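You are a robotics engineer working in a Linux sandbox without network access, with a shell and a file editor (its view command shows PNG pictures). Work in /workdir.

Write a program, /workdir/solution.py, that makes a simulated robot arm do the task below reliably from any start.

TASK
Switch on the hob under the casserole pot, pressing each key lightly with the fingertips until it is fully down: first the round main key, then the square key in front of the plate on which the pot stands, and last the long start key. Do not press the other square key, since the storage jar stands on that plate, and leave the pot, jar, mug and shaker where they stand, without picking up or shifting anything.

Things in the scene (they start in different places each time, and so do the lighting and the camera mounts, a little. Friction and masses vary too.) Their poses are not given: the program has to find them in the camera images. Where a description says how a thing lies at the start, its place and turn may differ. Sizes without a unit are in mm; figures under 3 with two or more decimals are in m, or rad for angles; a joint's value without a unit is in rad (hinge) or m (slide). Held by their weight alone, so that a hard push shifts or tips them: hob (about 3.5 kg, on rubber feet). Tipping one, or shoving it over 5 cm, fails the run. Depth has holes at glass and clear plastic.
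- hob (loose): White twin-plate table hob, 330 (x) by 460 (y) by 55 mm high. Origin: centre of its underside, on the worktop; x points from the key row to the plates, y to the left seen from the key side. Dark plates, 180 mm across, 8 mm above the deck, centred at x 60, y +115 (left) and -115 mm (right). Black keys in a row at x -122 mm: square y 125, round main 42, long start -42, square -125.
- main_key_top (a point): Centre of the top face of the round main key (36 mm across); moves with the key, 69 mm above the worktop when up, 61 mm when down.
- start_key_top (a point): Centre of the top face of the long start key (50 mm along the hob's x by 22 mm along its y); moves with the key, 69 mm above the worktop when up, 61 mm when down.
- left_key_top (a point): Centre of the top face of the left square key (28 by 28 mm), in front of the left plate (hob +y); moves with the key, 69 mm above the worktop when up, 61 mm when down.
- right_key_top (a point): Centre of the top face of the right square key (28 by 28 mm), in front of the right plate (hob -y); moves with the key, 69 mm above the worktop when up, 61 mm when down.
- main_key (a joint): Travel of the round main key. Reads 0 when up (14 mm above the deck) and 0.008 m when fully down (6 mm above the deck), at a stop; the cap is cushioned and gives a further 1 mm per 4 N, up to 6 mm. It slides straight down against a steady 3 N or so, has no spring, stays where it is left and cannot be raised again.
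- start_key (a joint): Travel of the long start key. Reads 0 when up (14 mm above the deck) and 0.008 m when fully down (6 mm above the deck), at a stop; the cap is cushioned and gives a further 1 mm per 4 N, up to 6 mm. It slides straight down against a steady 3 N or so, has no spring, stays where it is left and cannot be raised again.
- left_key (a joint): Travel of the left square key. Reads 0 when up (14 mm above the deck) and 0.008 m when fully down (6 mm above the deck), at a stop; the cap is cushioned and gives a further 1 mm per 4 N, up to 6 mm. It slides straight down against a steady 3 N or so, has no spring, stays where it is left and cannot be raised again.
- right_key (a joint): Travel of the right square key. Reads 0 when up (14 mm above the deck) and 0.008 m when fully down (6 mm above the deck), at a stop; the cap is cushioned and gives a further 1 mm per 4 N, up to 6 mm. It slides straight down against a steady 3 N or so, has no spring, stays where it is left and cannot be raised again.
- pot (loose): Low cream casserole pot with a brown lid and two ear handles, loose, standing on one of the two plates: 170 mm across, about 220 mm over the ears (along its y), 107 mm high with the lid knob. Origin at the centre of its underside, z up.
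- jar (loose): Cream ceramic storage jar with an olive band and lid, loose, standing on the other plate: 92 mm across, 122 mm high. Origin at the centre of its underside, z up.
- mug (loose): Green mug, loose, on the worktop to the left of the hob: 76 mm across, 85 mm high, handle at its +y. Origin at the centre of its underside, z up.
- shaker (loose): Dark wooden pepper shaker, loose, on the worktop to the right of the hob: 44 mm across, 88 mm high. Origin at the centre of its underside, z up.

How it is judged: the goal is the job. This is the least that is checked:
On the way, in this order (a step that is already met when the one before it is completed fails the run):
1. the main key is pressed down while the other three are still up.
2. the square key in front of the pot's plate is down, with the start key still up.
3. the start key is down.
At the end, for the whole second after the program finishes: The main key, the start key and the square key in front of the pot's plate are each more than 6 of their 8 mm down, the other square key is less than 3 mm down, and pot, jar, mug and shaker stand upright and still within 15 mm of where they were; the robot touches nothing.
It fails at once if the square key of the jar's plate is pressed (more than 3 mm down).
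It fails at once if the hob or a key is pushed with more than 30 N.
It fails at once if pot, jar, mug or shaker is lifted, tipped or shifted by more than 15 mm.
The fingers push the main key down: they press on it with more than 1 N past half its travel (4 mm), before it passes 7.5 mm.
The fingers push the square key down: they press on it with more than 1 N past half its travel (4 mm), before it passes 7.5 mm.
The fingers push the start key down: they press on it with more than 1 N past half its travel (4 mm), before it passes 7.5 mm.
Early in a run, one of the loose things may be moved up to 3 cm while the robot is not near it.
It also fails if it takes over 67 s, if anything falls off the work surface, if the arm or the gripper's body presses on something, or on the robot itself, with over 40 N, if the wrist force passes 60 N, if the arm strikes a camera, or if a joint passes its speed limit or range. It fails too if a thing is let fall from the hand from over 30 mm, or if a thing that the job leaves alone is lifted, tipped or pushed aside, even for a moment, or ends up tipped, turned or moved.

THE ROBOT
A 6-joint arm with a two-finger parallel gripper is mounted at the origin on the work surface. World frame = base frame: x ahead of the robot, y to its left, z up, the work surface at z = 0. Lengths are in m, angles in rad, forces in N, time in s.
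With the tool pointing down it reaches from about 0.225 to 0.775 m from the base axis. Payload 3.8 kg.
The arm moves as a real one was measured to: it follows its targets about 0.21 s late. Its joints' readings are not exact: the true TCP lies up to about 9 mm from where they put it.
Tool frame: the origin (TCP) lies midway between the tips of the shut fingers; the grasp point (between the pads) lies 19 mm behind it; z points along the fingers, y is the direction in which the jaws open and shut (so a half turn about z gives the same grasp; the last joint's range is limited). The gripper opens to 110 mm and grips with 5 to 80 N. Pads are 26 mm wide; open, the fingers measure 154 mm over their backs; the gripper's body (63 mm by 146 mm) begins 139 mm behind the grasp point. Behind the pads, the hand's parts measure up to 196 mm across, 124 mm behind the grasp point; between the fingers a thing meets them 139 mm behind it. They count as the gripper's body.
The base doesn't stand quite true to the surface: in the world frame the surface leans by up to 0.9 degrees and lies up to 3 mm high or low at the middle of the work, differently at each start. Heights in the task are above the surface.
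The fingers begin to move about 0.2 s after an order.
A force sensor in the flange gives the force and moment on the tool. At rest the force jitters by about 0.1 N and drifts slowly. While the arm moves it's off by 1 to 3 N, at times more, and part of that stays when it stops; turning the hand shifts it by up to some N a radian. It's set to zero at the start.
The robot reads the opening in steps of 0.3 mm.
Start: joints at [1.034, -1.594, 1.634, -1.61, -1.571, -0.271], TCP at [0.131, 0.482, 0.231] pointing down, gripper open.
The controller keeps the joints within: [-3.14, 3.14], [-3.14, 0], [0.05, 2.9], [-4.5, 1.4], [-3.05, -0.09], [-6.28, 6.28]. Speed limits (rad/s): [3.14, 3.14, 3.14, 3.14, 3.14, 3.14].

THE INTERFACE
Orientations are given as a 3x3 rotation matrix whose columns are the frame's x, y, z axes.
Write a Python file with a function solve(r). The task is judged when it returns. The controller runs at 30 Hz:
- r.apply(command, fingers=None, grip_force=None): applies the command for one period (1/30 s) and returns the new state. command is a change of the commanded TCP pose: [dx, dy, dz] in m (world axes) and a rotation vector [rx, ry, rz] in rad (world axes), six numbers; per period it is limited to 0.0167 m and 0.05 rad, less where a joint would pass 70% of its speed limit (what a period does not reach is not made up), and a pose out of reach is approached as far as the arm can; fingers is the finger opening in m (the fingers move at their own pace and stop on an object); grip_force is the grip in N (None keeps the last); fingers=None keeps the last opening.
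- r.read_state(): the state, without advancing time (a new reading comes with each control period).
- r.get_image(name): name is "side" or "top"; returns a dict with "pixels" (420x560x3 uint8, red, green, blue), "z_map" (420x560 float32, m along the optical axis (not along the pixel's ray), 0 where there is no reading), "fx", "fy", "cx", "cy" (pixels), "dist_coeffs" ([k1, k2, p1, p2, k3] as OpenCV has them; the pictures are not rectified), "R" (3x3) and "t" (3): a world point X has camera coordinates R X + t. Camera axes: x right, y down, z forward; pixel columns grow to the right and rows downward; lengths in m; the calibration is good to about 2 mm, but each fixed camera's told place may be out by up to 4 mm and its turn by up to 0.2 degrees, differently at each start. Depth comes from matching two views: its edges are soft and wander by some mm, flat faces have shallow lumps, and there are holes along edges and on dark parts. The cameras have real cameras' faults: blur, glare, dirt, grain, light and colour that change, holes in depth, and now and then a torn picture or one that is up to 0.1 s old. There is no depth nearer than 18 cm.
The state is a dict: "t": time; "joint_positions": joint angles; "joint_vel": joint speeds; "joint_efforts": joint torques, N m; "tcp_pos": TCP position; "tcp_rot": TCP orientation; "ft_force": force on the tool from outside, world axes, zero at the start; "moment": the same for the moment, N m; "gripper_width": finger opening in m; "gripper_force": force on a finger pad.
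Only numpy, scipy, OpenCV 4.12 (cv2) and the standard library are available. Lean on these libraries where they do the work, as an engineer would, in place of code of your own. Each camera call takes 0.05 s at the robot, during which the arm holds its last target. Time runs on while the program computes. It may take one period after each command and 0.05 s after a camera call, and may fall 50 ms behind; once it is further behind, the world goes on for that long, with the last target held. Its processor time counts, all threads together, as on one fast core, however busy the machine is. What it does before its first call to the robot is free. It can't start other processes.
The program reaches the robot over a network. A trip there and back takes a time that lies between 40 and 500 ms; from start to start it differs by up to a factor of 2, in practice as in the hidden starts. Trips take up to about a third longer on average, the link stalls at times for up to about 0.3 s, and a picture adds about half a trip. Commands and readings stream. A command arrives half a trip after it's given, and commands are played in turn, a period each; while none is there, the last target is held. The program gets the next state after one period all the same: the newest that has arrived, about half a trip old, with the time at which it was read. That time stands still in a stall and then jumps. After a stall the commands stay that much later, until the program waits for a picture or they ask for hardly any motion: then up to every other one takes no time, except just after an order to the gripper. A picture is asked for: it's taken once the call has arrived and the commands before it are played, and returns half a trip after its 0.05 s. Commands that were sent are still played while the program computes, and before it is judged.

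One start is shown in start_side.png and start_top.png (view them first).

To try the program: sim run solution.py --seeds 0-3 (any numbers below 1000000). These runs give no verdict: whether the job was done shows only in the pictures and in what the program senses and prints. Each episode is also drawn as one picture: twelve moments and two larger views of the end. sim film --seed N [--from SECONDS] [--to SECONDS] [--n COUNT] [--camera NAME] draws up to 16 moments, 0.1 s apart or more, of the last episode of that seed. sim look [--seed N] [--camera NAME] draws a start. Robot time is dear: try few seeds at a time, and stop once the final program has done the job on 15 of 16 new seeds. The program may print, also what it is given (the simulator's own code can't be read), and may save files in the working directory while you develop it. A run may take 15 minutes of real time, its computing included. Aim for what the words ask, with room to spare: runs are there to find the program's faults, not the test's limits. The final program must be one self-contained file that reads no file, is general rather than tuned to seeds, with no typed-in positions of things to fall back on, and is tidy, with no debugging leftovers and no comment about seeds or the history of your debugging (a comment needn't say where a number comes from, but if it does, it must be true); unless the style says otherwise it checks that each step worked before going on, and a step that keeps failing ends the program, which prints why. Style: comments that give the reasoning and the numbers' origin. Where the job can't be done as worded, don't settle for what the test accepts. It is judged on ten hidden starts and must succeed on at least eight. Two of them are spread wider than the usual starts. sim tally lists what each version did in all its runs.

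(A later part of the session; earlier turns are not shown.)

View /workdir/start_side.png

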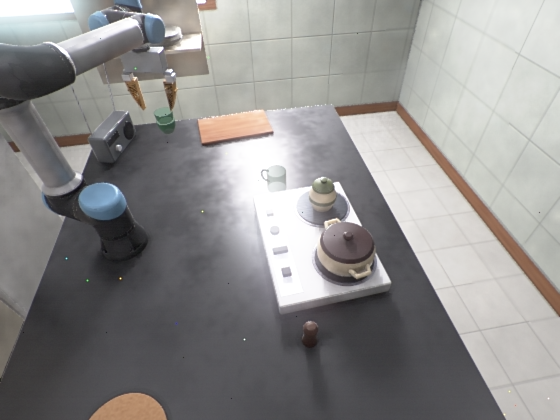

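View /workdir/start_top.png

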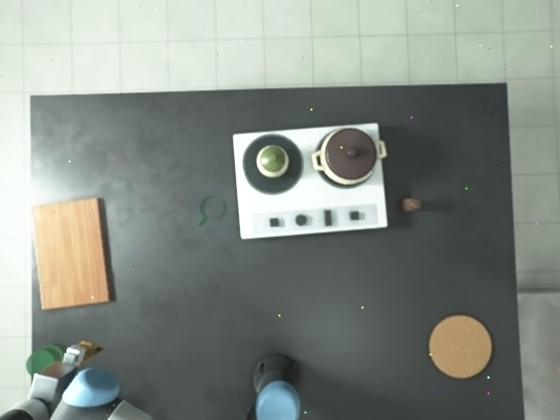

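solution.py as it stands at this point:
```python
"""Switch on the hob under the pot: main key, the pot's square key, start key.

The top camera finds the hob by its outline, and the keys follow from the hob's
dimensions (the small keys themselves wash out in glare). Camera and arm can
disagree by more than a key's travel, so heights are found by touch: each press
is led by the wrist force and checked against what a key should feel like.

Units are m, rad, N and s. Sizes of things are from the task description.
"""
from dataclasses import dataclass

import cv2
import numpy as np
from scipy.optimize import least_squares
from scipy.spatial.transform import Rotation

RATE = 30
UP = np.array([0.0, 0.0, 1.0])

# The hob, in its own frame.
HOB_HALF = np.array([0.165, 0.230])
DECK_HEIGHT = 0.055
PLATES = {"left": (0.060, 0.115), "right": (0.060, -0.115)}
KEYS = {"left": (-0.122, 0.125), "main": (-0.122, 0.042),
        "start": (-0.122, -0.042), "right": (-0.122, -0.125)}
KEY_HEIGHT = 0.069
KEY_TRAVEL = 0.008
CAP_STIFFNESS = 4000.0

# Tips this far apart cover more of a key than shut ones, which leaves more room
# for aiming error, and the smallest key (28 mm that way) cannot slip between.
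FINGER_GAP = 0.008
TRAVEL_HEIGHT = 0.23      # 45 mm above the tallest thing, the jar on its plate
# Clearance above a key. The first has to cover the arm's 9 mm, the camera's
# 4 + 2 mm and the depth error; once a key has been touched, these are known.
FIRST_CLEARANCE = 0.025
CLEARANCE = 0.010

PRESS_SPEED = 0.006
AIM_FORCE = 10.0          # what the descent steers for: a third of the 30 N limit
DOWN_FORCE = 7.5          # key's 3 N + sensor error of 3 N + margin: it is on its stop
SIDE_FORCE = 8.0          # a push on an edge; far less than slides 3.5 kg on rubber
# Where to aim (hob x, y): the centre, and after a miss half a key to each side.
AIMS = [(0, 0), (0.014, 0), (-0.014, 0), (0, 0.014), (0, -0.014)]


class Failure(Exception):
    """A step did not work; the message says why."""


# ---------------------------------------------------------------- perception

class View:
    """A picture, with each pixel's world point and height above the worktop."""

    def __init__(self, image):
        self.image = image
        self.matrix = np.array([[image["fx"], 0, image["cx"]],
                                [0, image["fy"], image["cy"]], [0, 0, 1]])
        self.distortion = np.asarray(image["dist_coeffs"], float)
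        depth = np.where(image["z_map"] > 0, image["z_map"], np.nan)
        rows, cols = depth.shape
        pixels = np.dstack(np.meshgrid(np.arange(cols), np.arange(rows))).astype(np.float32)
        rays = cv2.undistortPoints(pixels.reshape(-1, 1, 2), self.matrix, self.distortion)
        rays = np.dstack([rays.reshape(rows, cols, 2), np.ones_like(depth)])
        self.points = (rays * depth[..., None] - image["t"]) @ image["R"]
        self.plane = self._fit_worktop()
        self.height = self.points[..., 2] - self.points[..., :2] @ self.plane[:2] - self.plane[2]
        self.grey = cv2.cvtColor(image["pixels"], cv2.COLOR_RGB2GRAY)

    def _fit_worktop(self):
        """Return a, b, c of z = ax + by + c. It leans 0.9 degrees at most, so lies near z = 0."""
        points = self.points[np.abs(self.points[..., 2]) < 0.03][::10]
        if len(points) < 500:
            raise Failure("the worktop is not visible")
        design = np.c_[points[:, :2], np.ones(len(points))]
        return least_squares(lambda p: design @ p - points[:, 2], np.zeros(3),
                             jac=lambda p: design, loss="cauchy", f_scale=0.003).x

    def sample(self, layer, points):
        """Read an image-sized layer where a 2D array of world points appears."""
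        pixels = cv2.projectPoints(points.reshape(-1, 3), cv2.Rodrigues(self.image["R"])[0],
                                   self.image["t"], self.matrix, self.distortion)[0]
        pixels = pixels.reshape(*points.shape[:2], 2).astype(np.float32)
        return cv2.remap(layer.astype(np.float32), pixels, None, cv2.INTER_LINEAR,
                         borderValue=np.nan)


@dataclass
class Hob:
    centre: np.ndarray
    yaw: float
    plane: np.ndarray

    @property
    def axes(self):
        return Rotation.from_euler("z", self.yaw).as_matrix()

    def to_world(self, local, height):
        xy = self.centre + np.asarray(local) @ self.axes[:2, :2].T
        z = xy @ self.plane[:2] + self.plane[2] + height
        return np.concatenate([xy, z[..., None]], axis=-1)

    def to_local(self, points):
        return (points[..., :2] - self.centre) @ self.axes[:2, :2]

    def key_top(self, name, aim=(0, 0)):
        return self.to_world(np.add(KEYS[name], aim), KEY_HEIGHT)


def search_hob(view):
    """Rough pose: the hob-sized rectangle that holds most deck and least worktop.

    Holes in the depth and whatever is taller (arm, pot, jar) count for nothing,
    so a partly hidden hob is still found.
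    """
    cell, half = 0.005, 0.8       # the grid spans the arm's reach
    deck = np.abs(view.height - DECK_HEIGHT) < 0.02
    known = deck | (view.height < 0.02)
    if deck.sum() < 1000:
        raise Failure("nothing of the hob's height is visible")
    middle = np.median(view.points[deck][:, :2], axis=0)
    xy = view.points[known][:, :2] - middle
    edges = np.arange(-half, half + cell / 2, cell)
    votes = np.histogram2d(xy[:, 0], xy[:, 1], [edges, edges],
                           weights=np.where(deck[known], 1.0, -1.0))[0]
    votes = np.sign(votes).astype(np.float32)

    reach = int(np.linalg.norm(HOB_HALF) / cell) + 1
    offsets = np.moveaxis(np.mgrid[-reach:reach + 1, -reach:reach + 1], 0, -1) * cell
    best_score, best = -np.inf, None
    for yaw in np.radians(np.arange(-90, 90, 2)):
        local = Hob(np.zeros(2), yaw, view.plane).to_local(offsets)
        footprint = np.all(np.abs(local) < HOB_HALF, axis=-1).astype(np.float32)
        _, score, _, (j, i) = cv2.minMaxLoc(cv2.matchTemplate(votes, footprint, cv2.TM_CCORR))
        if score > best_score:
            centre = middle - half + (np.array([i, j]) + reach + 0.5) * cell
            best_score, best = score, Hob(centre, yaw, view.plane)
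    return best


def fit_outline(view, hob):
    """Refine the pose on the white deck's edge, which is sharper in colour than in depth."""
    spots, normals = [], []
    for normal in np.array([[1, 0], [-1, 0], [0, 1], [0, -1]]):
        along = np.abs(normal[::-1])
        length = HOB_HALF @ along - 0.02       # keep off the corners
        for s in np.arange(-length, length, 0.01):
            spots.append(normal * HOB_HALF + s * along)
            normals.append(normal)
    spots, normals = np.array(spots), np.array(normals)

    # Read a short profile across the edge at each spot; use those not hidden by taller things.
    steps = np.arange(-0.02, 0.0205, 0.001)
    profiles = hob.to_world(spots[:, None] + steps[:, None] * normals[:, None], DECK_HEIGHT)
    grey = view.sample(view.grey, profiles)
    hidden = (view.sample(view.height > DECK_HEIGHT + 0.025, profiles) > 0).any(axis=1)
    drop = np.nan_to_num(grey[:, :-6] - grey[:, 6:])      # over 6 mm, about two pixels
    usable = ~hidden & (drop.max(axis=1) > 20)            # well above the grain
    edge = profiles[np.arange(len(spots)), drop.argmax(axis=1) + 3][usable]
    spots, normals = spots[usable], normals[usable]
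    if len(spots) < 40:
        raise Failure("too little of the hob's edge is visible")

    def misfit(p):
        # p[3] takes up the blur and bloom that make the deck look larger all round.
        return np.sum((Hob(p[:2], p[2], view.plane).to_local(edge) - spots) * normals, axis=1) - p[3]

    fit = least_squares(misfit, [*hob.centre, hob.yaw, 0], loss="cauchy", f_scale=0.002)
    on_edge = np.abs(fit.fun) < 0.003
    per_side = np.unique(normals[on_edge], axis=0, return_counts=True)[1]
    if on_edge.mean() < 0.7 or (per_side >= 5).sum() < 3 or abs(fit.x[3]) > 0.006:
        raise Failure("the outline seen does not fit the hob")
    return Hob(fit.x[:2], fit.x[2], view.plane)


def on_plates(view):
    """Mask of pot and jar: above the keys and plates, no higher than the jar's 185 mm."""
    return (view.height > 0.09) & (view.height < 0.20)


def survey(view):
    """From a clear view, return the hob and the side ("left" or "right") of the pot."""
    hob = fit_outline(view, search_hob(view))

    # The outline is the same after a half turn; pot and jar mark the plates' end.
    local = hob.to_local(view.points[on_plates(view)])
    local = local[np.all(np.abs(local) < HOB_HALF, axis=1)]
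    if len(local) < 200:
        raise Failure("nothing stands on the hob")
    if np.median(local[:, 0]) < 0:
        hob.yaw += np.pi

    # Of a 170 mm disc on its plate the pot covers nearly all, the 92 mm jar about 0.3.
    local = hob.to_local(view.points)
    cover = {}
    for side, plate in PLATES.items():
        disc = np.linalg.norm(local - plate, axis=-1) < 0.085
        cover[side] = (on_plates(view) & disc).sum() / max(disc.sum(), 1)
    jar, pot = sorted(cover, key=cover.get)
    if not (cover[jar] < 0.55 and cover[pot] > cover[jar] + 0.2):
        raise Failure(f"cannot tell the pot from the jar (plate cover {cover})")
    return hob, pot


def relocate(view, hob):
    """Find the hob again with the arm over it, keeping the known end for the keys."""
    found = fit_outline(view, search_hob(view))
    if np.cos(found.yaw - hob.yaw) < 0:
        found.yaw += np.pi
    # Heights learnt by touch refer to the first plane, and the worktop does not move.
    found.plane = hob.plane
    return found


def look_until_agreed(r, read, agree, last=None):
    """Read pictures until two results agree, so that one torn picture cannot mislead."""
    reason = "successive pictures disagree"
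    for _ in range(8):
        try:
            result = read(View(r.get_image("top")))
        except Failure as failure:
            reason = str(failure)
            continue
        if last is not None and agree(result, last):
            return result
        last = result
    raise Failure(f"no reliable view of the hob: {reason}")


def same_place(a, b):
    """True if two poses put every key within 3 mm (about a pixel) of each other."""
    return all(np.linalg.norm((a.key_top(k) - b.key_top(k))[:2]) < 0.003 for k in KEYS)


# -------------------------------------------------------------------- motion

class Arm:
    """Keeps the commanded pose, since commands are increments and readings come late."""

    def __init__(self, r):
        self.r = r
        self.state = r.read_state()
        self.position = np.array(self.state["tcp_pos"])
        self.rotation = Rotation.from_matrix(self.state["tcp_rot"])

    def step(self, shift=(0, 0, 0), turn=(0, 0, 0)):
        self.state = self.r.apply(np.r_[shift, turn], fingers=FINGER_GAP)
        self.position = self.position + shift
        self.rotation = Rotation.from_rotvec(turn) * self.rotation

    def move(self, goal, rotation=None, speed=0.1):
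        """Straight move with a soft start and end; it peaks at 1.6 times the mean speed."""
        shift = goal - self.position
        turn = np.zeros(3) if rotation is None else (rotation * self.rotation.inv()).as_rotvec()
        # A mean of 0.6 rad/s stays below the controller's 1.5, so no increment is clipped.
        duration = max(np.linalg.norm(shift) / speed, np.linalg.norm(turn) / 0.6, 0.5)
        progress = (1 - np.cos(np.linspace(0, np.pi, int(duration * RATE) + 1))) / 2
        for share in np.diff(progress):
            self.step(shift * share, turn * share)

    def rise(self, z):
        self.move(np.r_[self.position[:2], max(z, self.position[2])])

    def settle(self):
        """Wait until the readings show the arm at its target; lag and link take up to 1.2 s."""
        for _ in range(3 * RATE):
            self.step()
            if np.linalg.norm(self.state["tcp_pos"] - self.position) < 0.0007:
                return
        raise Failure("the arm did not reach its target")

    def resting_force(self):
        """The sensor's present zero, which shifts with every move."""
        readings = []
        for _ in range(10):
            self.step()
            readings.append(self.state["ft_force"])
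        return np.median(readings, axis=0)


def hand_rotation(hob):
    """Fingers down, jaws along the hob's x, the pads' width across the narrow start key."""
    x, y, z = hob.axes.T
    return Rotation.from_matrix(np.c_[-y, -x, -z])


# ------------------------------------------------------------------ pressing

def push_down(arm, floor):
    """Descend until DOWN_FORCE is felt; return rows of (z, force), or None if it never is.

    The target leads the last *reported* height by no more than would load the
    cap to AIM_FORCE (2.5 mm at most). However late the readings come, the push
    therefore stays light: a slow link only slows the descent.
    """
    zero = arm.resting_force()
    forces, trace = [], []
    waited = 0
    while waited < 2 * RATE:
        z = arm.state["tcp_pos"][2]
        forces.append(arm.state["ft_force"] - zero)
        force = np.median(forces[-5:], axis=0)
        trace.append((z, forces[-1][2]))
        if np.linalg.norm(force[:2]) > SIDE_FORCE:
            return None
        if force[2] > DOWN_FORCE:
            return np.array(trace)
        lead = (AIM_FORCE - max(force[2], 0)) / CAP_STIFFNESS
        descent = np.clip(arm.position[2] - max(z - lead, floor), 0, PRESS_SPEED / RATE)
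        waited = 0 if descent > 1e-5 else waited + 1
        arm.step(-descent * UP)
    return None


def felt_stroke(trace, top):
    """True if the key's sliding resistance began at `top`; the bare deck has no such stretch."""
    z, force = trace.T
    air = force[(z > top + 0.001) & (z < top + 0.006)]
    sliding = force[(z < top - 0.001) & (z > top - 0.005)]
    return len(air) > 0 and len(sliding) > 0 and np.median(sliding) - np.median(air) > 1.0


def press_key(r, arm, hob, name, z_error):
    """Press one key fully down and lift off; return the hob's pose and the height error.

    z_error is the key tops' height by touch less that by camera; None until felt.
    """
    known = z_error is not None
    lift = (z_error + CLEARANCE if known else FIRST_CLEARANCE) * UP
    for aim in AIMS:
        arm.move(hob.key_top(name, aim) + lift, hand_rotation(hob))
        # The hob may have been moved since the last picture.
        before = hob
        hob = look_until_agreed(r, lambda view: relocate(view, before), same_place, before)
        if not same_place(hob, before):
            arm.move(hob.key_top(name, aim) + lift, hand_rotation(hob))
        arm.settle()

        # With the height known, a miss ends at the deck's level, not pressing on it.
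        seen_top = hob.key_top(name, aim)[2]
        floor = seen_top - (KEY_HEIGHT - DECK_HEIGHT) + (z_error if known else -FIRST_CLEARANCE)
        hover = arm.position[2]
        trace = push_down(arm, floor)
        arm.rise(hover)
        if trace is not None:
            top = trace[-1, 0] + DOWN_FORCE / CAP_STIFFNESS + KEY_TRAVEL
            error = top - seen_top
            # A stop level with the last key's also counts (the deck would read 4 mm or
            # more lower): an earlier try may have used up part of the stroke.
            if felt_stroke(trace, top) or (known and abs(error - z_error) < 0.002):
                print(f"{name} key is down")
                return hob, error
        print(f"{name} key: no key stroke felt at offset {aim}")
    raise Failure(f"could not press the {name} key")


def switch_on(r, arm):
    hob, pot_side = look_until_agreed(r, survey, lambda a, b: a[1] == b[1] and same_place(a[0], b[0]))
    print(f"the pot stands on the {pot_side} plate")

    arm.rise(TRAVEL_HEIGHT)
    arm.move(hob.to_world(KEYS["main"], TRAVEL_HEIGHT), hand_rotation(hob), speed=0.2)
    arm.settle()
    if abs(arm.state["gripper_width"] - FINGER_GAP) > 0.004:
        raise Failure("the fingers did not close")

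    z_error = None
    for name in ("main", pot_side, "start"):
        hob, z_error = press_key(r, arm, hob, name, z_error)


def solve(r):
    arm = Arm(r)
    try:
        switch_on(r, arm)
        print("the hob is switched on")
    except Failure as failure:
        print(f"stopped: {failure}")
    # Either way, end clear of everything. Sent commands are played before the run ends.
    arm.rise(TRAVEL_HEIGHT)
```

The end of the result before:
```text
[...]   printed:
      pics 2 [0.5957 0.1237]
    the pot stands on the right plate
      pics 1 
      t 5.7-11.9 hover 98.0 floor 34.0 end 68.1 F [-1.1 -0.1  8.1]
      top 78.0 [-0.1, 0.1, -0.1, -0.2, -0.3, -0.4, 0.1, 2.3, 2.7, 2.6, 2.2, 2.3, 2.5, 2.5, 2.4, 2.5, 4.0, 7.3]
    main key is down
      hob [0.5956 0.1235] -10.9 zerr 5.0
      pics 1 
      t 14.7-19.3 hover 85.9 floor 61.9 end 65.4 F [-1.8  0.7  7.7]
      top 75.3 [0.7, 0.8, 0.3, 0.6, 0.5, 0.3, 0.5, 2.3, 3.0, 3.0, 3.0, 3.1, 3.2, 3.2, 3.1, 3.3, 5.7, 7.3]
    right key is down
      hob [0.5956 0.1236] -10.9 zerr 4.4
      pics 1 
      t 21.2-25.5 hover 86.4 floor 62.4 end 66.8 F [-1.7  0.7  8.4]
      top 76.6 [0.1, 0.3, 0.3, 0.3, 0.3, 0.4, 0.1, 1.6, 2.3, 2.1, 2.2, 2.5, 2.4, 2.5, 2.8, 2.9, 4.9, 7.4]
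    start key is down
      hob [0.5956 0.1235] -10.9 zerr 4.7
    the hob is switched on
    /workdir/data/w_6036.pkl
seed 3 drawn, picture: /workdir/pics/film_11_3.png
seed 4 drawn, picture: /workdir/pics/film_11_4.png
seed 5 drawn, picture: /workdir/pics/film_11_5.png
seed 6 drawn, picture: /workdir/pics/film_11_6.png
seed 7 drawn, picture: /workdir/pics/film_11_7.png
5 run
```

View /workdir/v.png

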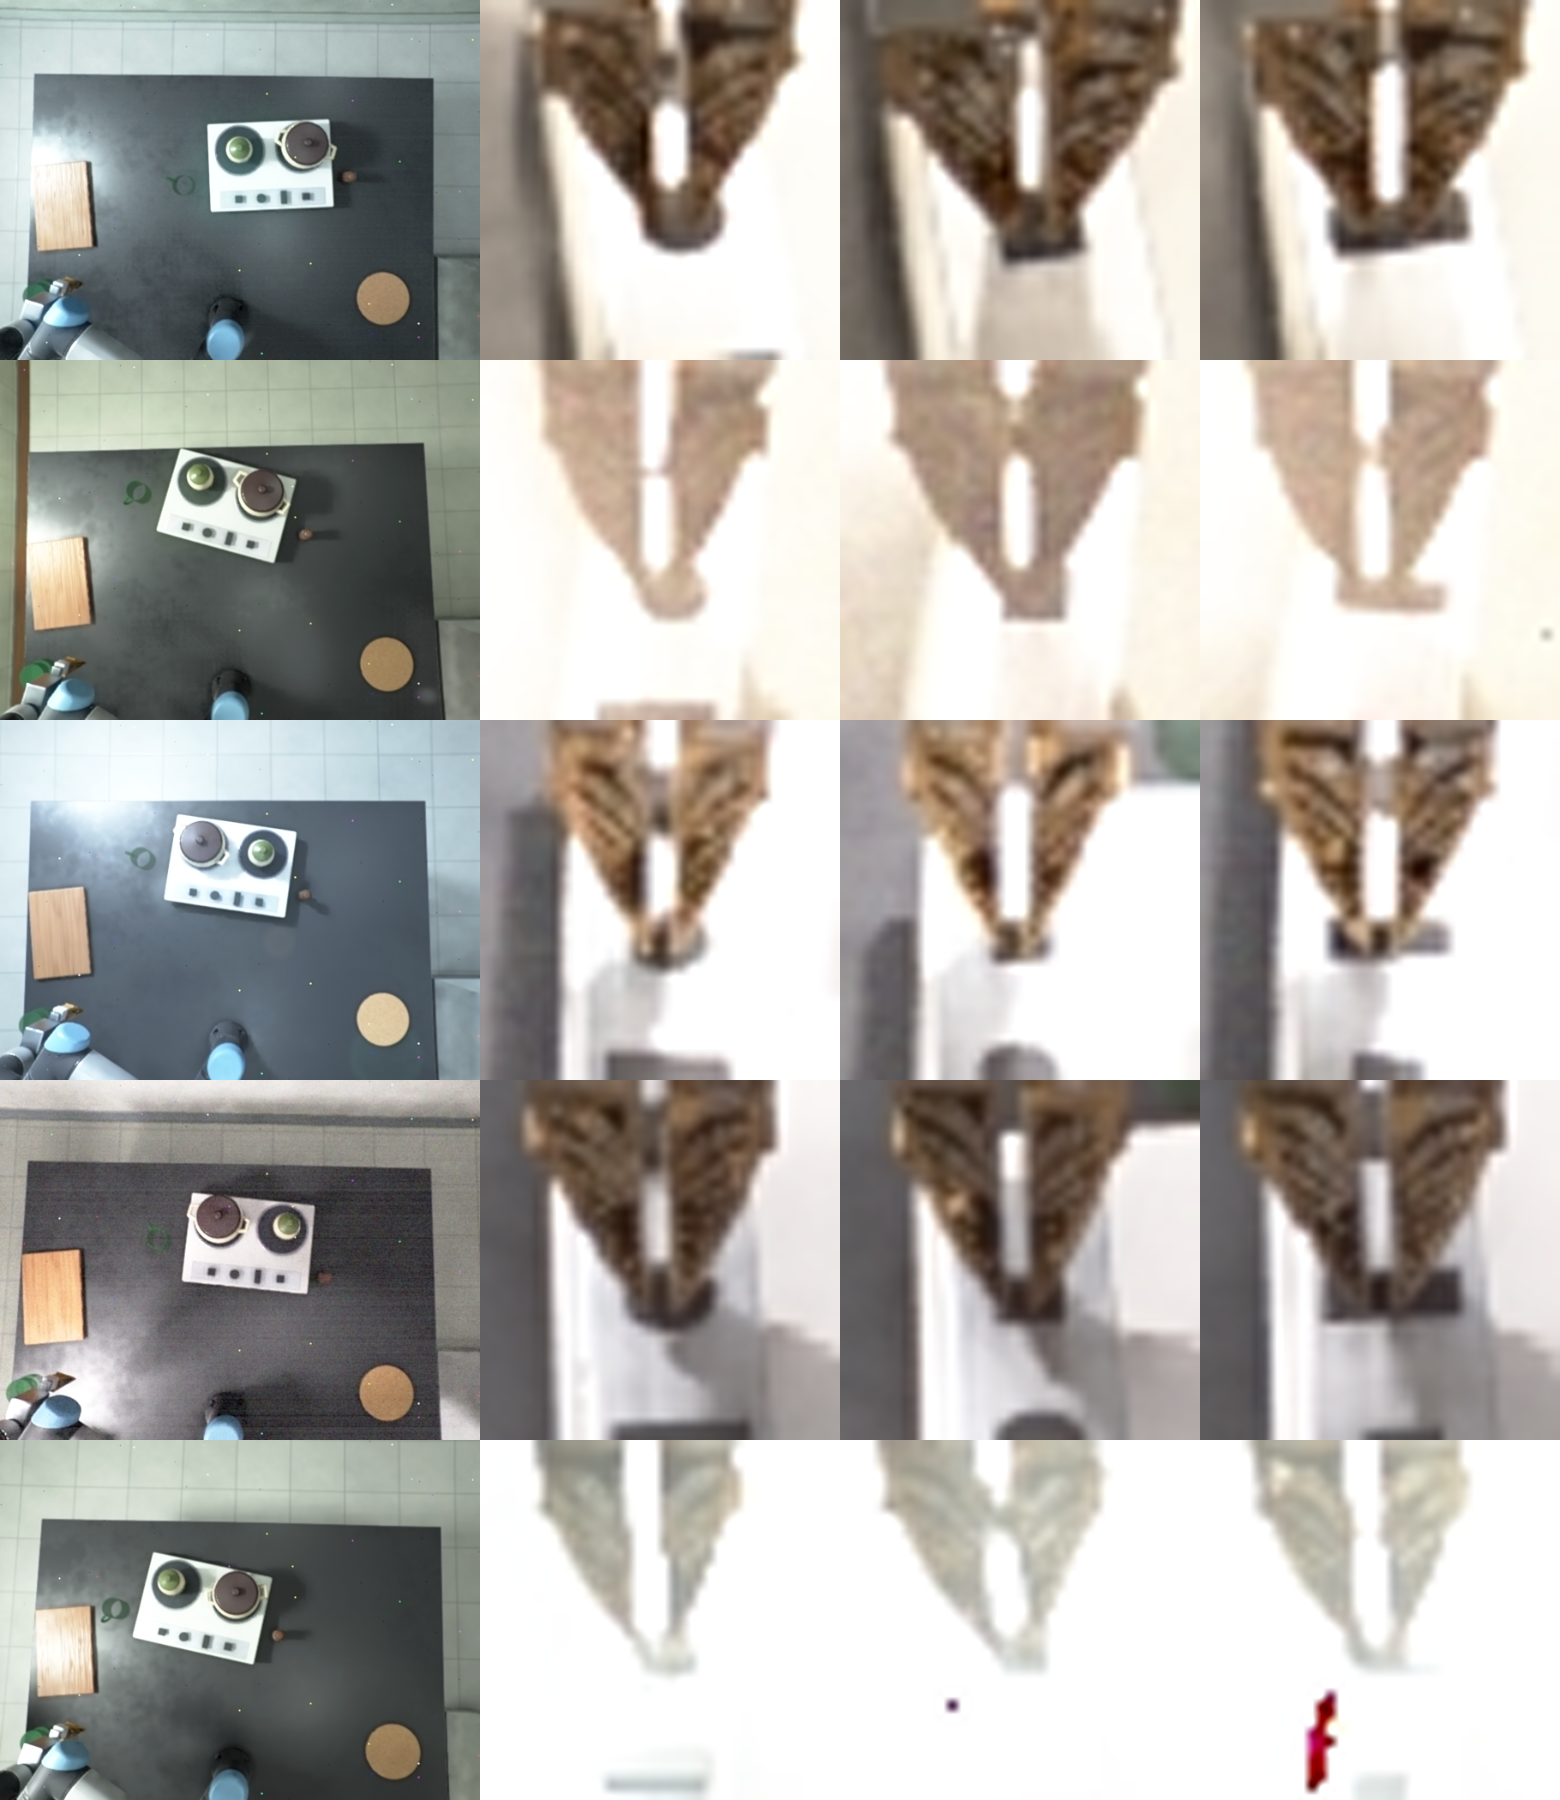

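```bash
cd /workdir; python3 - <<'E'
s=open('solution.py').read()
s=s.replace("""# Clearance above a key. The first has to cover the arm's 9 mm, the camera's
# 4 + 2 mm and the depth error; once a key has been touched, these are known.
FIRST_CLEARANCE = 0.025""","""# Clearance above a key. The first is twice the arm's 9 mm plus the camera's
# 4 + 2 mm of error; once a key has been touched, that error is known.
FIRST_CLEARANCE = 0.030""")
open('solution.py','w').write(s)
E
cat > stress.py <<'E'
import pickle,glob,numpy as np,cv2,solution as S,collections
rng=np.random.default_rng(0); res=collections.defaultdict(list)
for f in sorted(glob.glob('data/w_*.pkl')):
    tops=pickle.load(open(f,'rb'))[1]; h0,p0=S.survey(S.View(tops[0]))
    for idx in (0,2,3):
      for kind in('glare','holes','lid','dark','tear'):
        im=dict(tops[idx]); px=im['pixels'].astype(float); z=im['z_map'].copy(); v=S.View(im)
        yy,xx=np.mgrid[:420,:560]; vv,uu=np.median(np.argwhere(abs(v.height-.055)<.01),axis=0)
        if kind=='glare':
            c=np.array([uu,vv])+rng.uniform(-70,70,2); px+=200*np.exp(-((xx-c[0])**2+(yy-c[1])**2)/2/70**2)[...,None]; z[(px.min(2)>330)]=0
        if kind=='holes': z[(px.min(2)>170)&(v.height<.08)]=0
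        if kind=='lid': z[(px.mean(2)<110)&(v.height>.04)]=0
        if kind=='dark': px=px*.3+rng.normal(0,6,px.shape)
        if kind=='tear': px[int(vv):]=np.roll(px[int(vv):],6,1)
        im['pixels']=px.clip(0,255).astype(np.uint8); im['z_map']=z
        try:
            if idx==0: h,p=S.survey(S.View(im)); assert p==p0
            else: h=S.relocate(S.View(im),h0)
            res[kind].append(round(float(1e3*max(np.linalg.norm((h.key_top(k)-h0.key_top(k))[:2]) for k in S.KEYS)),1))
        except S.Failure as e: res[kind].append(str(e)[:60])
for k,v in res.items(): print(k,v)
E
python3 stress.py
cat > fault.py <<'E'
import sys; sys.path.insert(0,'/workdir')
import solution as S, wrap, numpy as np
def solve(r):
    sv=S.survey
    def survey(v):
        h,p=sv(v); h.centre=h.centre+[.02,-.022]; return h,p
    S.survey=survey
    for k,d in(('main',-.024),('left',-.019),('right',-.019)): S.KEYS[k]=(S.KEYS[k][0]+d,S.KEYS[k][1])
    wrap.solve(r)
E
sim run fault.py --seeds 6
```

```text
glare [0.8, 0.7, 0.9, 1.2, 0.7, 1.1, 0.4, 1.9, 1.9, 1.4, 1.5, 1.9, 1.1, 0.9, 1.6]
holes [0.1, 0.3, 1.0, 0.1, 0.2, 0.2, 0.1, 0.5, 0.4, 0.1, 0.2, 0.3, 0.2, 0.2, 0.1]
lid ["cannot tell the pot from the jar (plate cover {'left': np.fl", 0.4, 1.2, "cannot tell the pot from the jar (plate cover {'left': np.fl", 0.1, 0.2, "cannot tell the pot from the jar (plate cover {'left': np.fl", 0.4, 0.5, "cannot tell the pot from the jar (plate cover {'left': np.fl", 0.4, 0.4, "cannot tell the pot from the jar (plate cover {'left': np.fl", 0.3, 0.2]
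dark [0.2, 0.7, 0.7, 0.4, 0.1, 0.4, 0.3, 0.2, 0.6, 0.1, 0.2, 0.4, 0.1, 0.4, 0.5]
tear [1.7, 1.8, 1.6, 0.6, 0.5, 0.6, 1.1, 1.0, 0.8, 3.3, 'the outline seen does not fit the hob', 2.9, 2.5, 1.8, 2.3]
seed 6: ran (47.93 s, 1.06 s of it while the program computed)
  peaks (forces smoothed over 0.04 s; joint_speed as a share of its limit): {'wrist_N': 15.39, 'joint_speed': 0.28}
  printed:
      pics 2 [ 0.6506 -0.098 ]
    the pot stands on the left plate
      pics 2 
      t 7.8-14.9 hover 99.6 floor 25.6 end 63.6 F [-4.2  0.8  8.8]
      top 73.5 [0.5, 0.5, 0.5, 0.4, 0.6, 0.6, 0.3, 0.1, -0.0, -0.0, -0.1, 0.2, 0.3, 0.6, 2.0, 2.7, 3.0, 8.3]
    main key: no key stroke felt at offset (0, 0)
      pics 1 
      t 16.6-23.8 hover 99.4 floor 25.4 end 67.3 F [-2.8  0.5  7.9]
      top 77.2 [0.8, 0.9, 0.8, 0.5, 0.5, 0.4, 0.6, 0.7, 0.7, 1.1, 3.1, 3.2, 2.9, 2.7, 3.0, 3.3, 5.9, 7.5]
    main key is down
      hob [ 0.6299 -0.0758] -4.9 zerr 7.7
      pics 1 
      t 25.8-30.6 hover 87.2 floor 63.2 end 63.8 F [-4.7  0.7  9. ]
      top 73.7 [0.5, 0.7, 0.7, 0.5, 0.6, 0.5, 0.4, 0.0, 0.1, 0.2, 0.2, 0.6, 2.5, 2.8, 3.1, 3.0, 3.1, 7.6]
    left key: no key stroke felt at offset (0, 0)
      pics 1 
      t 32.3-36.7 hover 87.1 floor 63.1 end 67.2 F [-3.1  0.5  8.4]
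      top 77.1 [0.1, 0.3, 0.4, 0.7, 0.6, 0.4, 0.3, 0.2, 0.2, -0.2, 0.1, 1.3, 2.4, 2.2, 2.4, 2.8, 6.4, 7.8]
    left key is down
      hob [ 0.63   -0.0757] -4.8 zerr 7.7
      pics 1 
      t 39.5-44.4 hover 87.1 floor 63.1 end 67.3 F [-3.   1.1  8. ]
      top 77.2 [0.4, 0.0, 0.1, 0.0, 0.3, 0.2, 0.5, 2.5, 2.8, 2.7, 2.6, 2.6, 2.9, 3.1, 3.0, 2.9, 5.6, 7.4]
    start key is down
      hob [ 0.6301 -0.0758] -4.9 zerr 7.8
    the hob is switched on
    /workdir/data/w_9571.pkl
seed 6 drawn, picture: /workdir/pics/film_12_6.png
1 run
```

```bash
cd /workdir; python3 - <<'E'
s=open('solution.py').read()
a=s.index("def on_plates"); b=s.index("def relocate")
s=s[:a]+'''def survey(view):
    """From a clear view, return the hob and the side ("left" or "right") of the pot."""
    hob = fit_outline(view, search_hob(view))
    # Pot and jar: above the keys and plates, no higher than the jar's 185 mm.
    tall = hob.to_local(view.points[(view.height > 0.09) & (view.height < 0.20)])
    tall = tall[np.all(np.abs(tall) < HOB_HALF, axis=1)]
    if len(tall) < 100:
        raise Failure("nothing stands on the hob")

    # The outline is the same after a half turn; pot and jar mark the plates' end.
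    if np.median(tall[:, 0]) < 0:
        hob.yaw += np.pi
        tall = -tall

    # The pot is 170 mm across, the jar 92. Unlike area, width survives holes on the dark lid.
    width = {}
    for side, plate in PLATES.items():
        points = tall[np.linalg.norm(tall - plate, axis=1) < 0.11]
        if len(points) < 30:
            raise Failure(f"nothing is seen on the {side} plate")
        width[side] = 2 * np.percentile(np.linalg.norm(points - points.mean(axis=0), axis=1), 90)
    jar, pot = sorted(width, key=width.get)
    if not width[jar] < (0.170 + 0.092) / 2 < width[pot]:
        raise Failure(f"cannot tell pot from jar: {width[pot]:.3f} and {width[jar]:.3f} m wide")
    return hob, pot


'''+s[b:]
s=s.replace('''    known = z_error is not None
    lift = (z_error + CLEARANCE if known else FIRST_CLEARANCE) * UP
    for aim in AIMS:
''','''    for aim in AIMS:
        known = z_error is not None
        lift = (z_error + CLEARANCE if known else FIRST_CLEARANCE) * UP
''')
s=s.replace('''            # A stop level with the last key's also counts (the deck would read 4 mm or
            # more lower): an earlier try may have used up part of the stroke.
            if felt_stroke(trace, top) or (known and abs(error - z_error) < 0.002):
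                print(f"{name} key is down")
                return hob, error
''','''            # A stop at the expected height also counts, because a glancing
            # earlier try may have used up part of the stroke.
            if felt_stroke(trace, top) or (known and abs(error - z_error) < DECK_GAP / 2):
                print(f"{name} key is down")
                return hob, error
            if not known:
                z_error = error + DECK_GAP      # that was the deck, which gives the height too
''')
s=s.replace('''# Where to aim''','''# How far above the deck the fingertips are at the end of a press: about 4 mm.
DECK_GAP = KEY_HEIGHT - KEY_TRAVEL - DOWN_FORCE / CAP_STIFFNESS - DECK_HEIGHT
# Where to aim''')
s=s.replace("after a miss half a key to each side","after a miss half a square key to each side")
s=s.replace("# key's 3 N + sensor error of 3 N + margin: it is on its stop","# above the key's 3 N plus 3 N of sensor error: it is on its stop")
s=s.replace("# a push on an edge; far less than slides 3.5 kg on rubber","# caught on an edge; a quarter of the hob's weight, so it holds")
s=s.replace("""    hob, pot_side = look_until_agreed(r, survey, lambda a, b: a[1] == b[1] and same_place(a[0], b[0]))
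""","""    hob, pot_side = look_until_agreed(
        r, survey, lambda a, b: a[1] == b[1] and same_place(a[0], b[0]))
""")
open('solution.py','w').write(s)
E
python3 stress.py; sed 's/^    jar, pot = sorted/    print({k:round(float(v),3) for k,v in width.items()})\n&/' solution.py > /tmp/sdbg.py; python3 - <<'E'
import sys,glob,pickle; sys.path.insert(0,'/tmp'); import sdbg as S
for f in sorted(glob.glob('/workdir/data/w_*')): S.survey(S.View(pickle.load(open(f,'rb'))[1][0]))
for f in sorted(glob.glob('/workdir/data/g*')): S.survey(S.View(pickle.load(open(f,'rb'))[1][0][1]))
E
sim run fault.py --seeds 8
```

```text
glare [0.8, 0.7, 0.9, 1.2, 0.7, 1.1, 0.4, 1.9, 1.9, 1.4, 1.5, 1.9, 1.1, 0.9, 1.6, 1.4, 1.8, 1.8]
holes [0.1, 0.3, 1.0, 0.1, 0.2, 0.2, 0.1, 0.5, 0.4, 0.1, 0.2, 0.3, 0.2, 0.2, 0.1, 0.1, 0.5, 0.6]
lid [0.1, 0.4, 1.2, 0.1, 0.1, 0.2, 0.1, 0.4, 0.5, 0.1, 0.4, 0.4, 0.2, 0.3, 0.2, 0.1, 0.5, 0.6]
dark [0.2, 0.7, 0.7, 0.4, 0.1, 0.4, 0.3, 0.2, 0.6, 0.1, 0.2, 0.4, 0.1, 0.4, 0.5, 0.3, 0.5, 0.6]
tear [1.7, 1.8, 1.6, 0.6, 0.5, 0.6, 1.1, 1.0, 0.8, 3.3, 'the outline seen does not fit the hob', 2.9, 2.5, 1.8, 2.3, 1.1, 0.8, 1.0]
{'left': 0.163, 'right': 0.085}
{'left': 0.089, 'right': 0.165}
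{'left': 0.166, 'right': 0.087}
{'left': 0.088, 'right': 0.164}
{'left': 0.087, 'right': 0.167}
{'left': 0.166, 'right': 0.087}
{'left': 0.088, 'right': 0.166}
{'left': 0.084, 'right': 0.163}
{'left': 0.089, 'right': 0.165}
{'left': 0.083, 'right': 0.166}
seed 8: ran (46.02 s, 1.11 s of it while the program computed)
  peaks (forces smoothed over 0.04 s; joint_speed as a share of its limit): {'wrist_N': 22.32, 'joint_speed': 0.31}
  printed:
      pics 2 [0.6349 0.1015]
    the pot stands on the left plate
      pics 2 
      t 7.3-15.5 hover 102.2 floor 28.2 end 60.2 F [-2.4 -0.6 11.7]
      top 70.1 [0.4, 0.3, 0.4, 0.2, -0.1, -0.1, 0.0, 0.2, 0.2, -0.1, 0.1, 0.1, 0.0, -0.0, -0.1, 0.5, 2.2, 9.7]
    main key: no key stroke felt at offset (0, 0)
      pics 1 
      t 17.1-22.0 hover 84.1 floor 60.1 end 63.9 F [-0.1 -0.9  8.1]
      top 73.8 [-0.1, -0.0, -0.0, 0.1, 0.1, 0.2, 0.2, 1.5, 2.7, 2.5, 2.6, 2.6, 2.5, 2.7, 2.6, 2.9, 5.5, 7.5]
    main key is down
      hob [0.6148 0.1231] 11.5 zerr 1.6
      pics 1 
      t 24.0-28.9 hover 83.8 floor 59.8 end 60.5 F [-2.  -1.6  9.7]
      top 70.3 [0.4, 0.4, 0.7, 0.1, 0.4, 0.3, 0.3, 0.4, 0.4, 0.3, 0.4, 0.4, 0.3, 0.9, 2.4, 2.9, 3.0, 8.0]
    left key: no key stroke felt at offset (0, 0)
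      pics 1 
      t 30.5-35.0 hover 83.7 floor 59.7 end 64.3 F [ 0.3 -0.9  7.5]
      top 74.1 [0.3, 0.5, 0.2, 0.2, 0.4, 0.4, 0.4, 0.6, 0.3, 1.1, 3.0, 2.8, 2.9, 3.1, 3.1, 3.2, 5.8, 7.4]
    left key is down
      hob [0.6148 0.1233] 11.5 zerr 2.1
      pics 1 
      t 37.8-42.5 hover 84.2 floor 60.2 end 64.4 F [-0.  -0.7  7.7]
      top 74.3 [0.4, 0.7, 0.4, 0.4, 0.4, 0.4, None, 2.3, 2.9, 3.0, 2.8, 3.0, 2.8, 2.6, 2.7, 2.7, 5.1, 7.5]
    start key is down
      hob [0.6149 0.1233] 11.5 zerr 2.1
    the hob is switched on
    /workdir/data/w_10752.pkl
seed 8 drawn, picture: /workdir/pics/film_13_8.png
1 run
```

```bash
cd /workdir; sim run solution.py --seeds 100-107 | tee a.txt
```

```text
seed 100: ran (30.2 s, 0.72 s of it while the program computed)
  peaks (forces smoothed over 0.04 s; joint_speed as a share of its limit): {'wrist_N': 8.69, 'joint_speed': 0.22}
  printed:
    the pot stands on the left plate
    main key is down
    left key is down
    start key is down
    the hob is switched on
seed 101: ran (32.14 s, 0.73 s of it while the program computed)
  peaks (forces smoothed over 0.04 s; joint_speed as a share of its limit): {'wrist_N': 8.12, 'joint_speed': 0.26}
  printed:
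    the pot stands on the right plate
    main key is down
    right key is down
    start key is down
    the hob is switched on
seed 102: ran (28.94 s, 0.67 s of it while the program computed)
  peaks (forces smoothed over 0.04 s; joint_speed as a share of its limit): {'wrist_N': 8.53, 'joint_speed': 0.23}
  printed:
    the pot stands on the right plate
    main key is down
    right key is down
    start key is down
    the hob is switched on
seed 103: ran (31.67 s, 0.68 s of it while the program computed)
  peaks (forces smoothed over 0.04 s; joint_speed as a share of its limit): {'wrist_N': 8.38, 'joint_speed': 0.33}
  printed:
    the pot stands on the left plate
    main key is down
    left key is down
    start key is down
    the hob is switched on
seed 104: ran (29.88 s, 0.67 s of it while the program computed)
  peaks (forces smoothed over 0.04 s; joint_speed as a share of its limit): {'wrist_N': 8.59, 'joint_speed': 0.21}
  printed:
    the pot stands on the left plate
    main key is down
    left key is down
    start key is down
    the hob is switched on
seed 105: ran (29.58 s, 0.71 s of it while the program computed)
  peaks (forces smoothed over 0.04 s; joint_speed as a share of its limit): {'wrist_N': 8.38, 'joint_speed': 0.27}
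  printed:
    the pot stands on the right plate
    main key is down
    right key is down
    start key is down
    the hob is switched on
seed 106: ran (31.57 s, 0.69 s of it while the program computed)
  peaks (forces smoothed over 0.04 s; joint_speed as a share of its limit): {'wrist_N': 8.23, 'joint_speed': 0.32}
  printed:
    the pot stands on the left plate
    main key is down
    left key is down
    start key is down
    the hob is switched on
seed 107: ran (29.37 s, 0.67 s of it while the program computed)
  peaks (forces smoothed over 0.04 s; joint_speed as a share of its limit): {'wrist_N': 8.58, 'joint_speed': 0.35}
  printed:
    the pot stands on the right plate
    main key is down
    right key is down
    start key is down
    the hob is switched on
seed 100 drawn, picture: /workdir/pics/film_21_100.png
seed 101 drawn, picture: /workdir/pics/film_21_101.png
seed 102 drawn, picture: /workdir/pics/film_21_102.png
seed 103 drawn, picture: /workdir/pics/film_21_103.png
seed 104 drawn, picture: /workdir/pics/film_21_104.png
seed 105 drawn, picture: /workdir/pics/film_21_105.png
seed 106 drawn, picture: /workdir/pics/film_21_106.png
seed 107 drawn, picture: /workdir/pics/film_21_107.png
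8 run
```

```bash
cd /workdir; sim run solution.py --seeds 108-115 | grep -v drawn; python3 - <<'E'
import glob,cv2,numpy as np
t=[]
for s in range(100,116):
    im=cv2.imread(glob.glob(f'/workdir/pics/film_*_{s}.png')[0]); c=im[675:,600:][110:350,170:470]
    c=cv2.resize(c,None,fx=1.6,fy=1.6,interpolation=cv2.INTER_CUBIC); cv2.putText(c,str(s),(5,25),0,.8,(0,255,255),2); t.append(c)
cv2.imwrite('/workdir/v.png',np.vstack([np.hstack(t[i:i+4]) for i in range(0,16,4)]))
E
sim tally
```

View /workdir/v.png

View /workdir/pics/film_21_103.png

```text
seed 108: ran (31.49 s, 0.69 s of it while the program computed)
  peaks (forces smoothed over 0.04 s; joint_speed as a share of its limit): {'wrist_N': 7.93, 'joint_speed': 0.24}
  printed:
    the pot stands on the right plate
    main key is down
    right key is down
    start key is down
    the hob is switched on
seed 109: ran (32.37 s, 0.65 s of it while the program computed)
  peaks (forces smoothed over 0.04 s; joint_speed as a share of its limit): {'wrist_N': 8.11, 'joint_speed': 0.26}
  printed:
    the pot stands on the left plate
    main key is down
    left key is down
    start key is down
    the hob is switched on
seed 110: ran (30.92 s, 0.7 s of it while the program computed)
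  peaks (forces smoothed over 0.04 s; joint_speed as a share of its limit): {'wrist_N': 8.33, 'joint_speed': 0.27}
  printed:
    the pot stands on the left plate
    main key is down
    left key is down
    start key is down
    the hob is switched on
seed 111: ran (28.52 s, 0.76 s of it while the program computed)
  peaks (forces smoothed over 0.04 s; joint_speed as a share of its limit): {'wrist_N': 8.81, 'joint_speed': 0.32}
  printed:
    the pot stands on the left plate
    main key is down
    left key is down
    start key is down
    the hob is switched on
seed 112: ran (30.17 s, 0.65 s of it while the program computed)
  peaks (forces smoothed over 0.04 s; joint_speed as a share of its limit): {'wrist_N': 8.45, 'joint_speed': 0.22}
  printed:
    the pot stands on the left plate
    main key is down
    left key is down
    start key is down
    the hob is switched on
seed 113: ran (32.76 s, 0.65 s of it while the program computed)
  peaks (forces smoothed over 0.04 s; joint_speed as a share of its limit): {'wrist_N': 8.67, 'joint_speed': 0.34}
  printed:
    the pot stands on the right plate
    main key is down
    right key is down
    start key is down
    the hob is switched on
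seed 114: ran (31.02 s, 0.65 s of it while the program computed)
  peaks (forces smoothed over 0.04 s; joint_speed as a share of its limit): {'wrist_N': 8.23, 'joint_speed': 0.34}
  printed:
    the pot stands on the left plate
    main key is down
    left key is down
    start key is down
    the hob is switched on
seed 115: ran (29.67 s, 0.68 s of it while the program computed)
  peaks (forces smoothed over 0.04 s; joint_speed as a share of its limit): {'wrist_N': 8.78, 'joint_speed': 0.33}
  printed:
    the pot stands on the right plate
    main key is down
    right key is down
    start key is down
    the hob is switched on
8 run
version 1, grab.py: 4 runs, on seeds 0-3; peak wrist force 0 N, highest fall 0 mm, largest shift of a thing to be left alone 0 mm
version 2, exp.py: 1 runs, on seeds 1; peak wrist force 11 N, highest fall 0 mm, largest shift of a thing to be left alone 0 mm
version 3, exp2.py: 1 runs, on seeds 2; peak wrist force 1 N, highest fall 0 mm, largest shift of a thing to be left alone 0 mm
version 4, wrap.py: 5 runs, on seeds 3-7; peak wrist force 9 N, highest fall 0 mm, largest shift of a thing to be left alone 0 mm
version 5, fault.py: 2 runs, on seeds 6,8; peak wrist force 22 N, highest fall 0 mm, largest shift of a thing to be left alone 0 mm
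version 6, solution.py as it stands: 16 runs, on seeds 100-115; peak wrist force 9 N, highest fall 0 mm, largest shift of a thing to be left alone 0 mm
```

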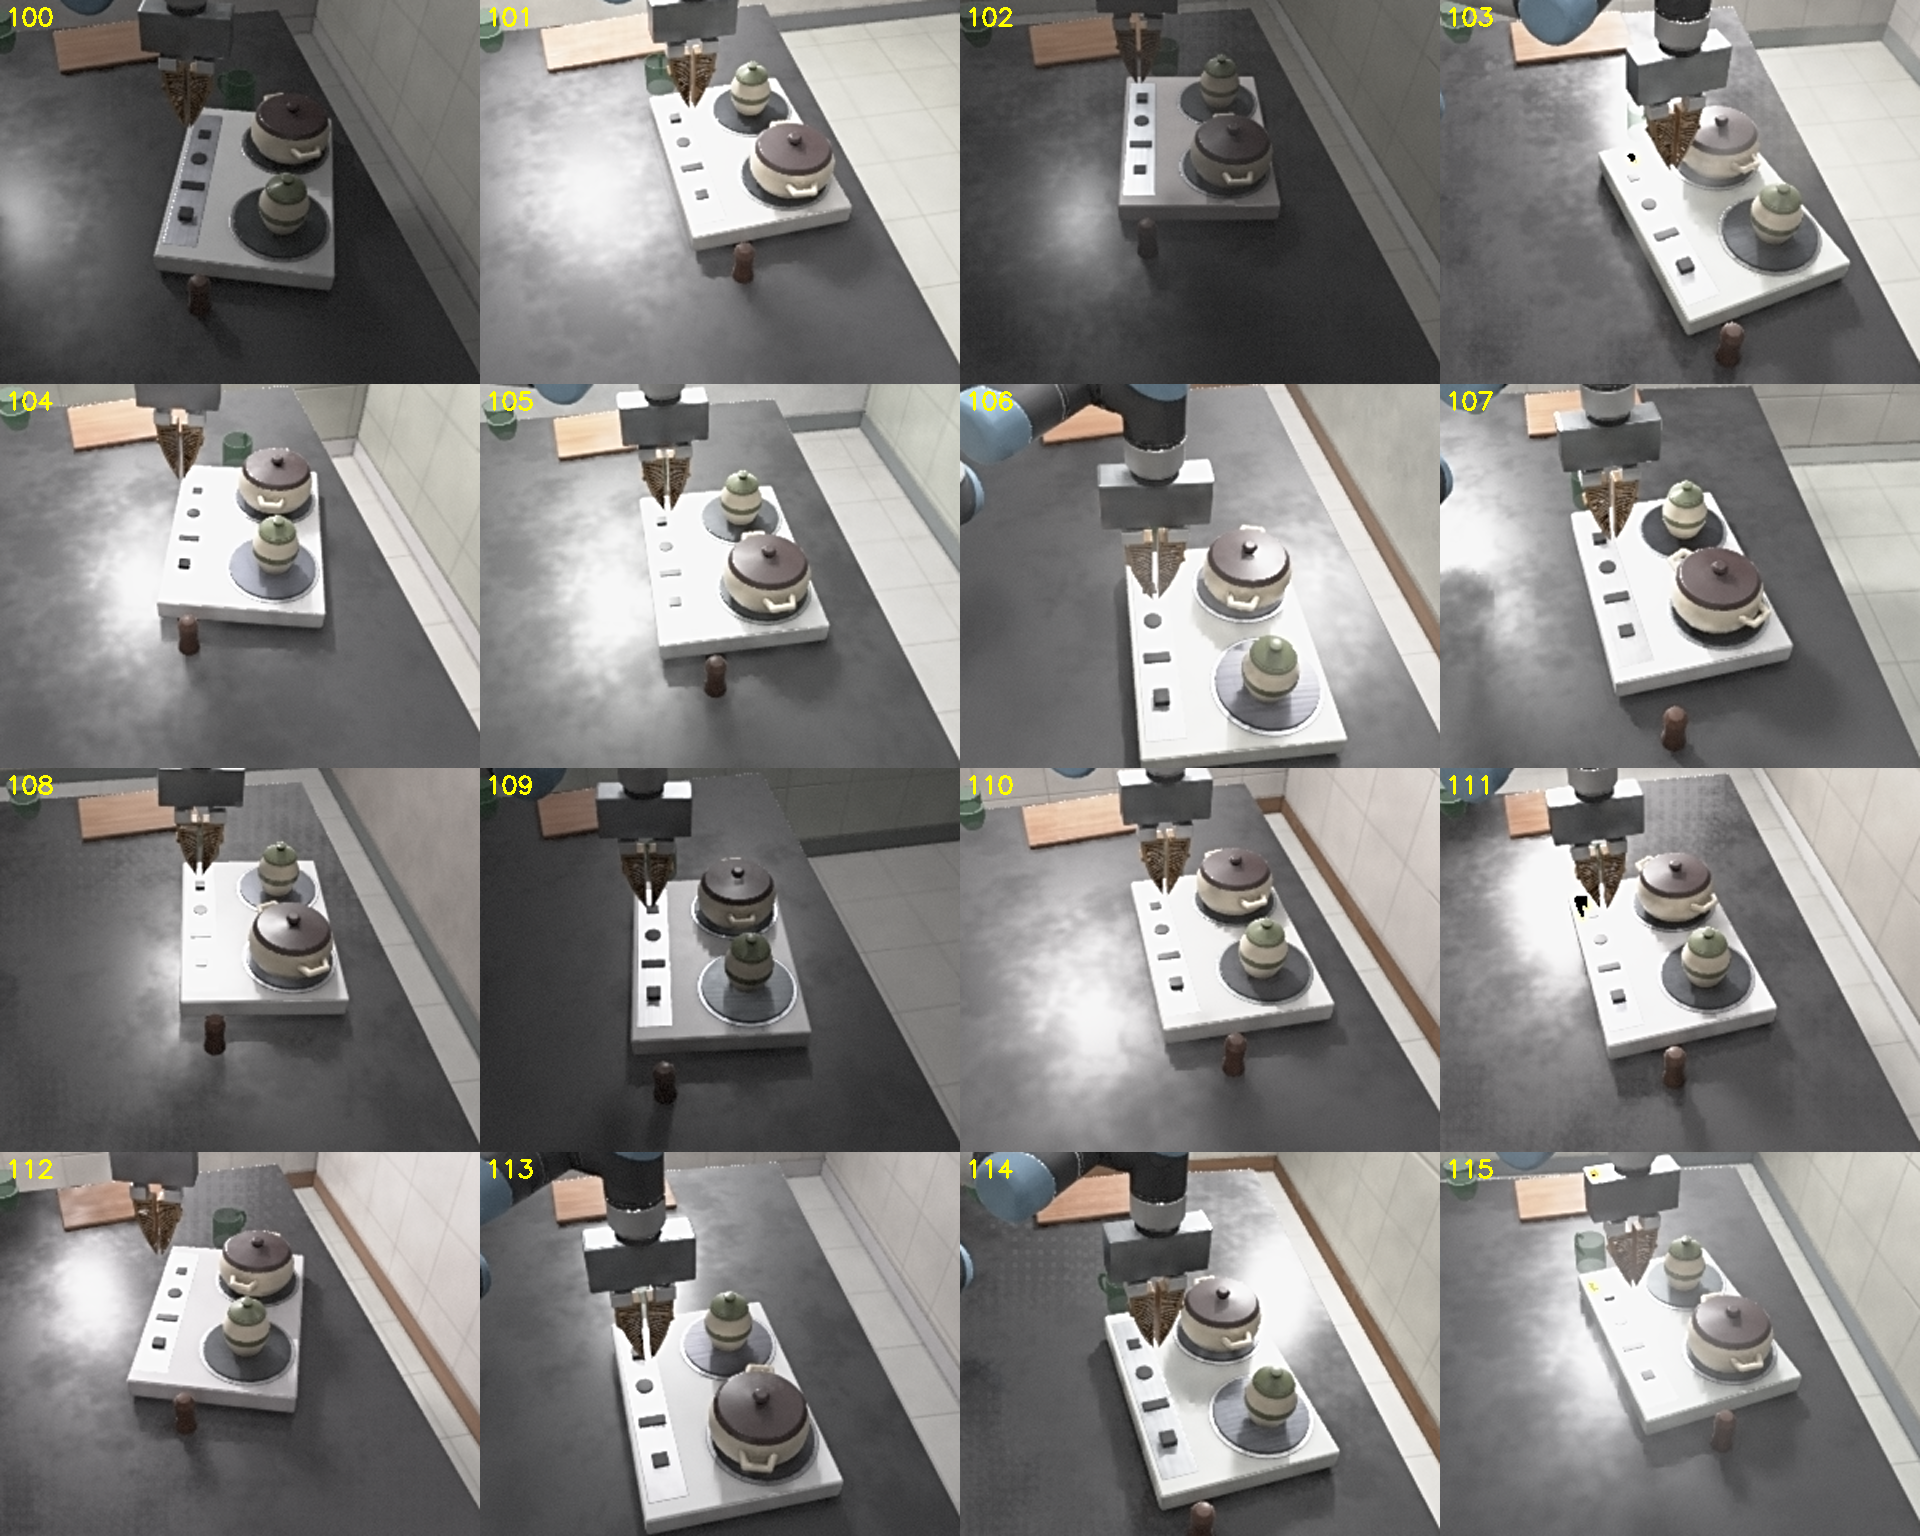

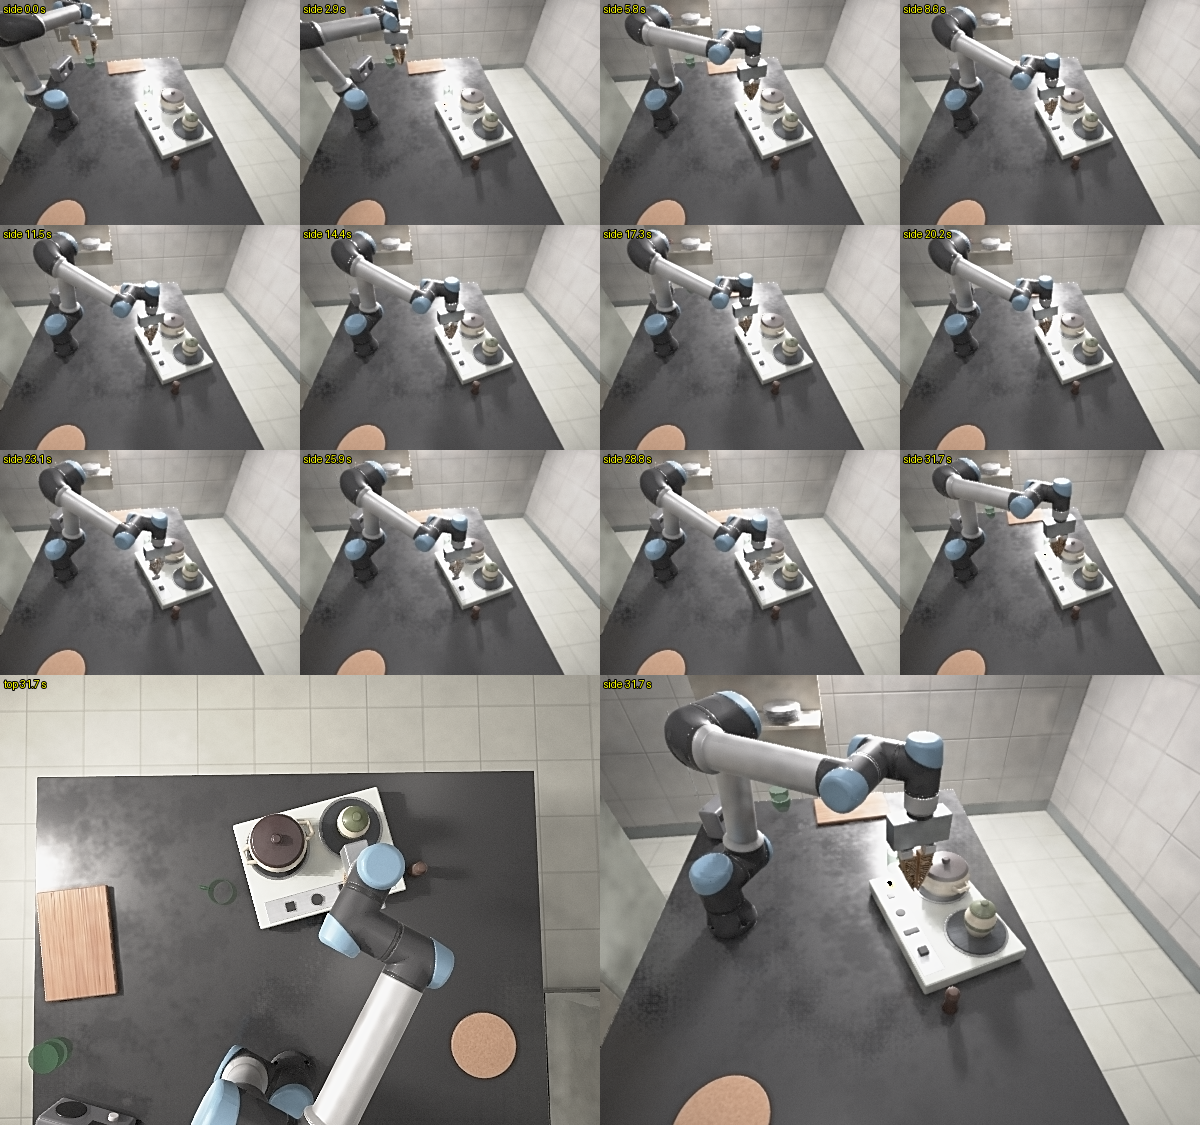

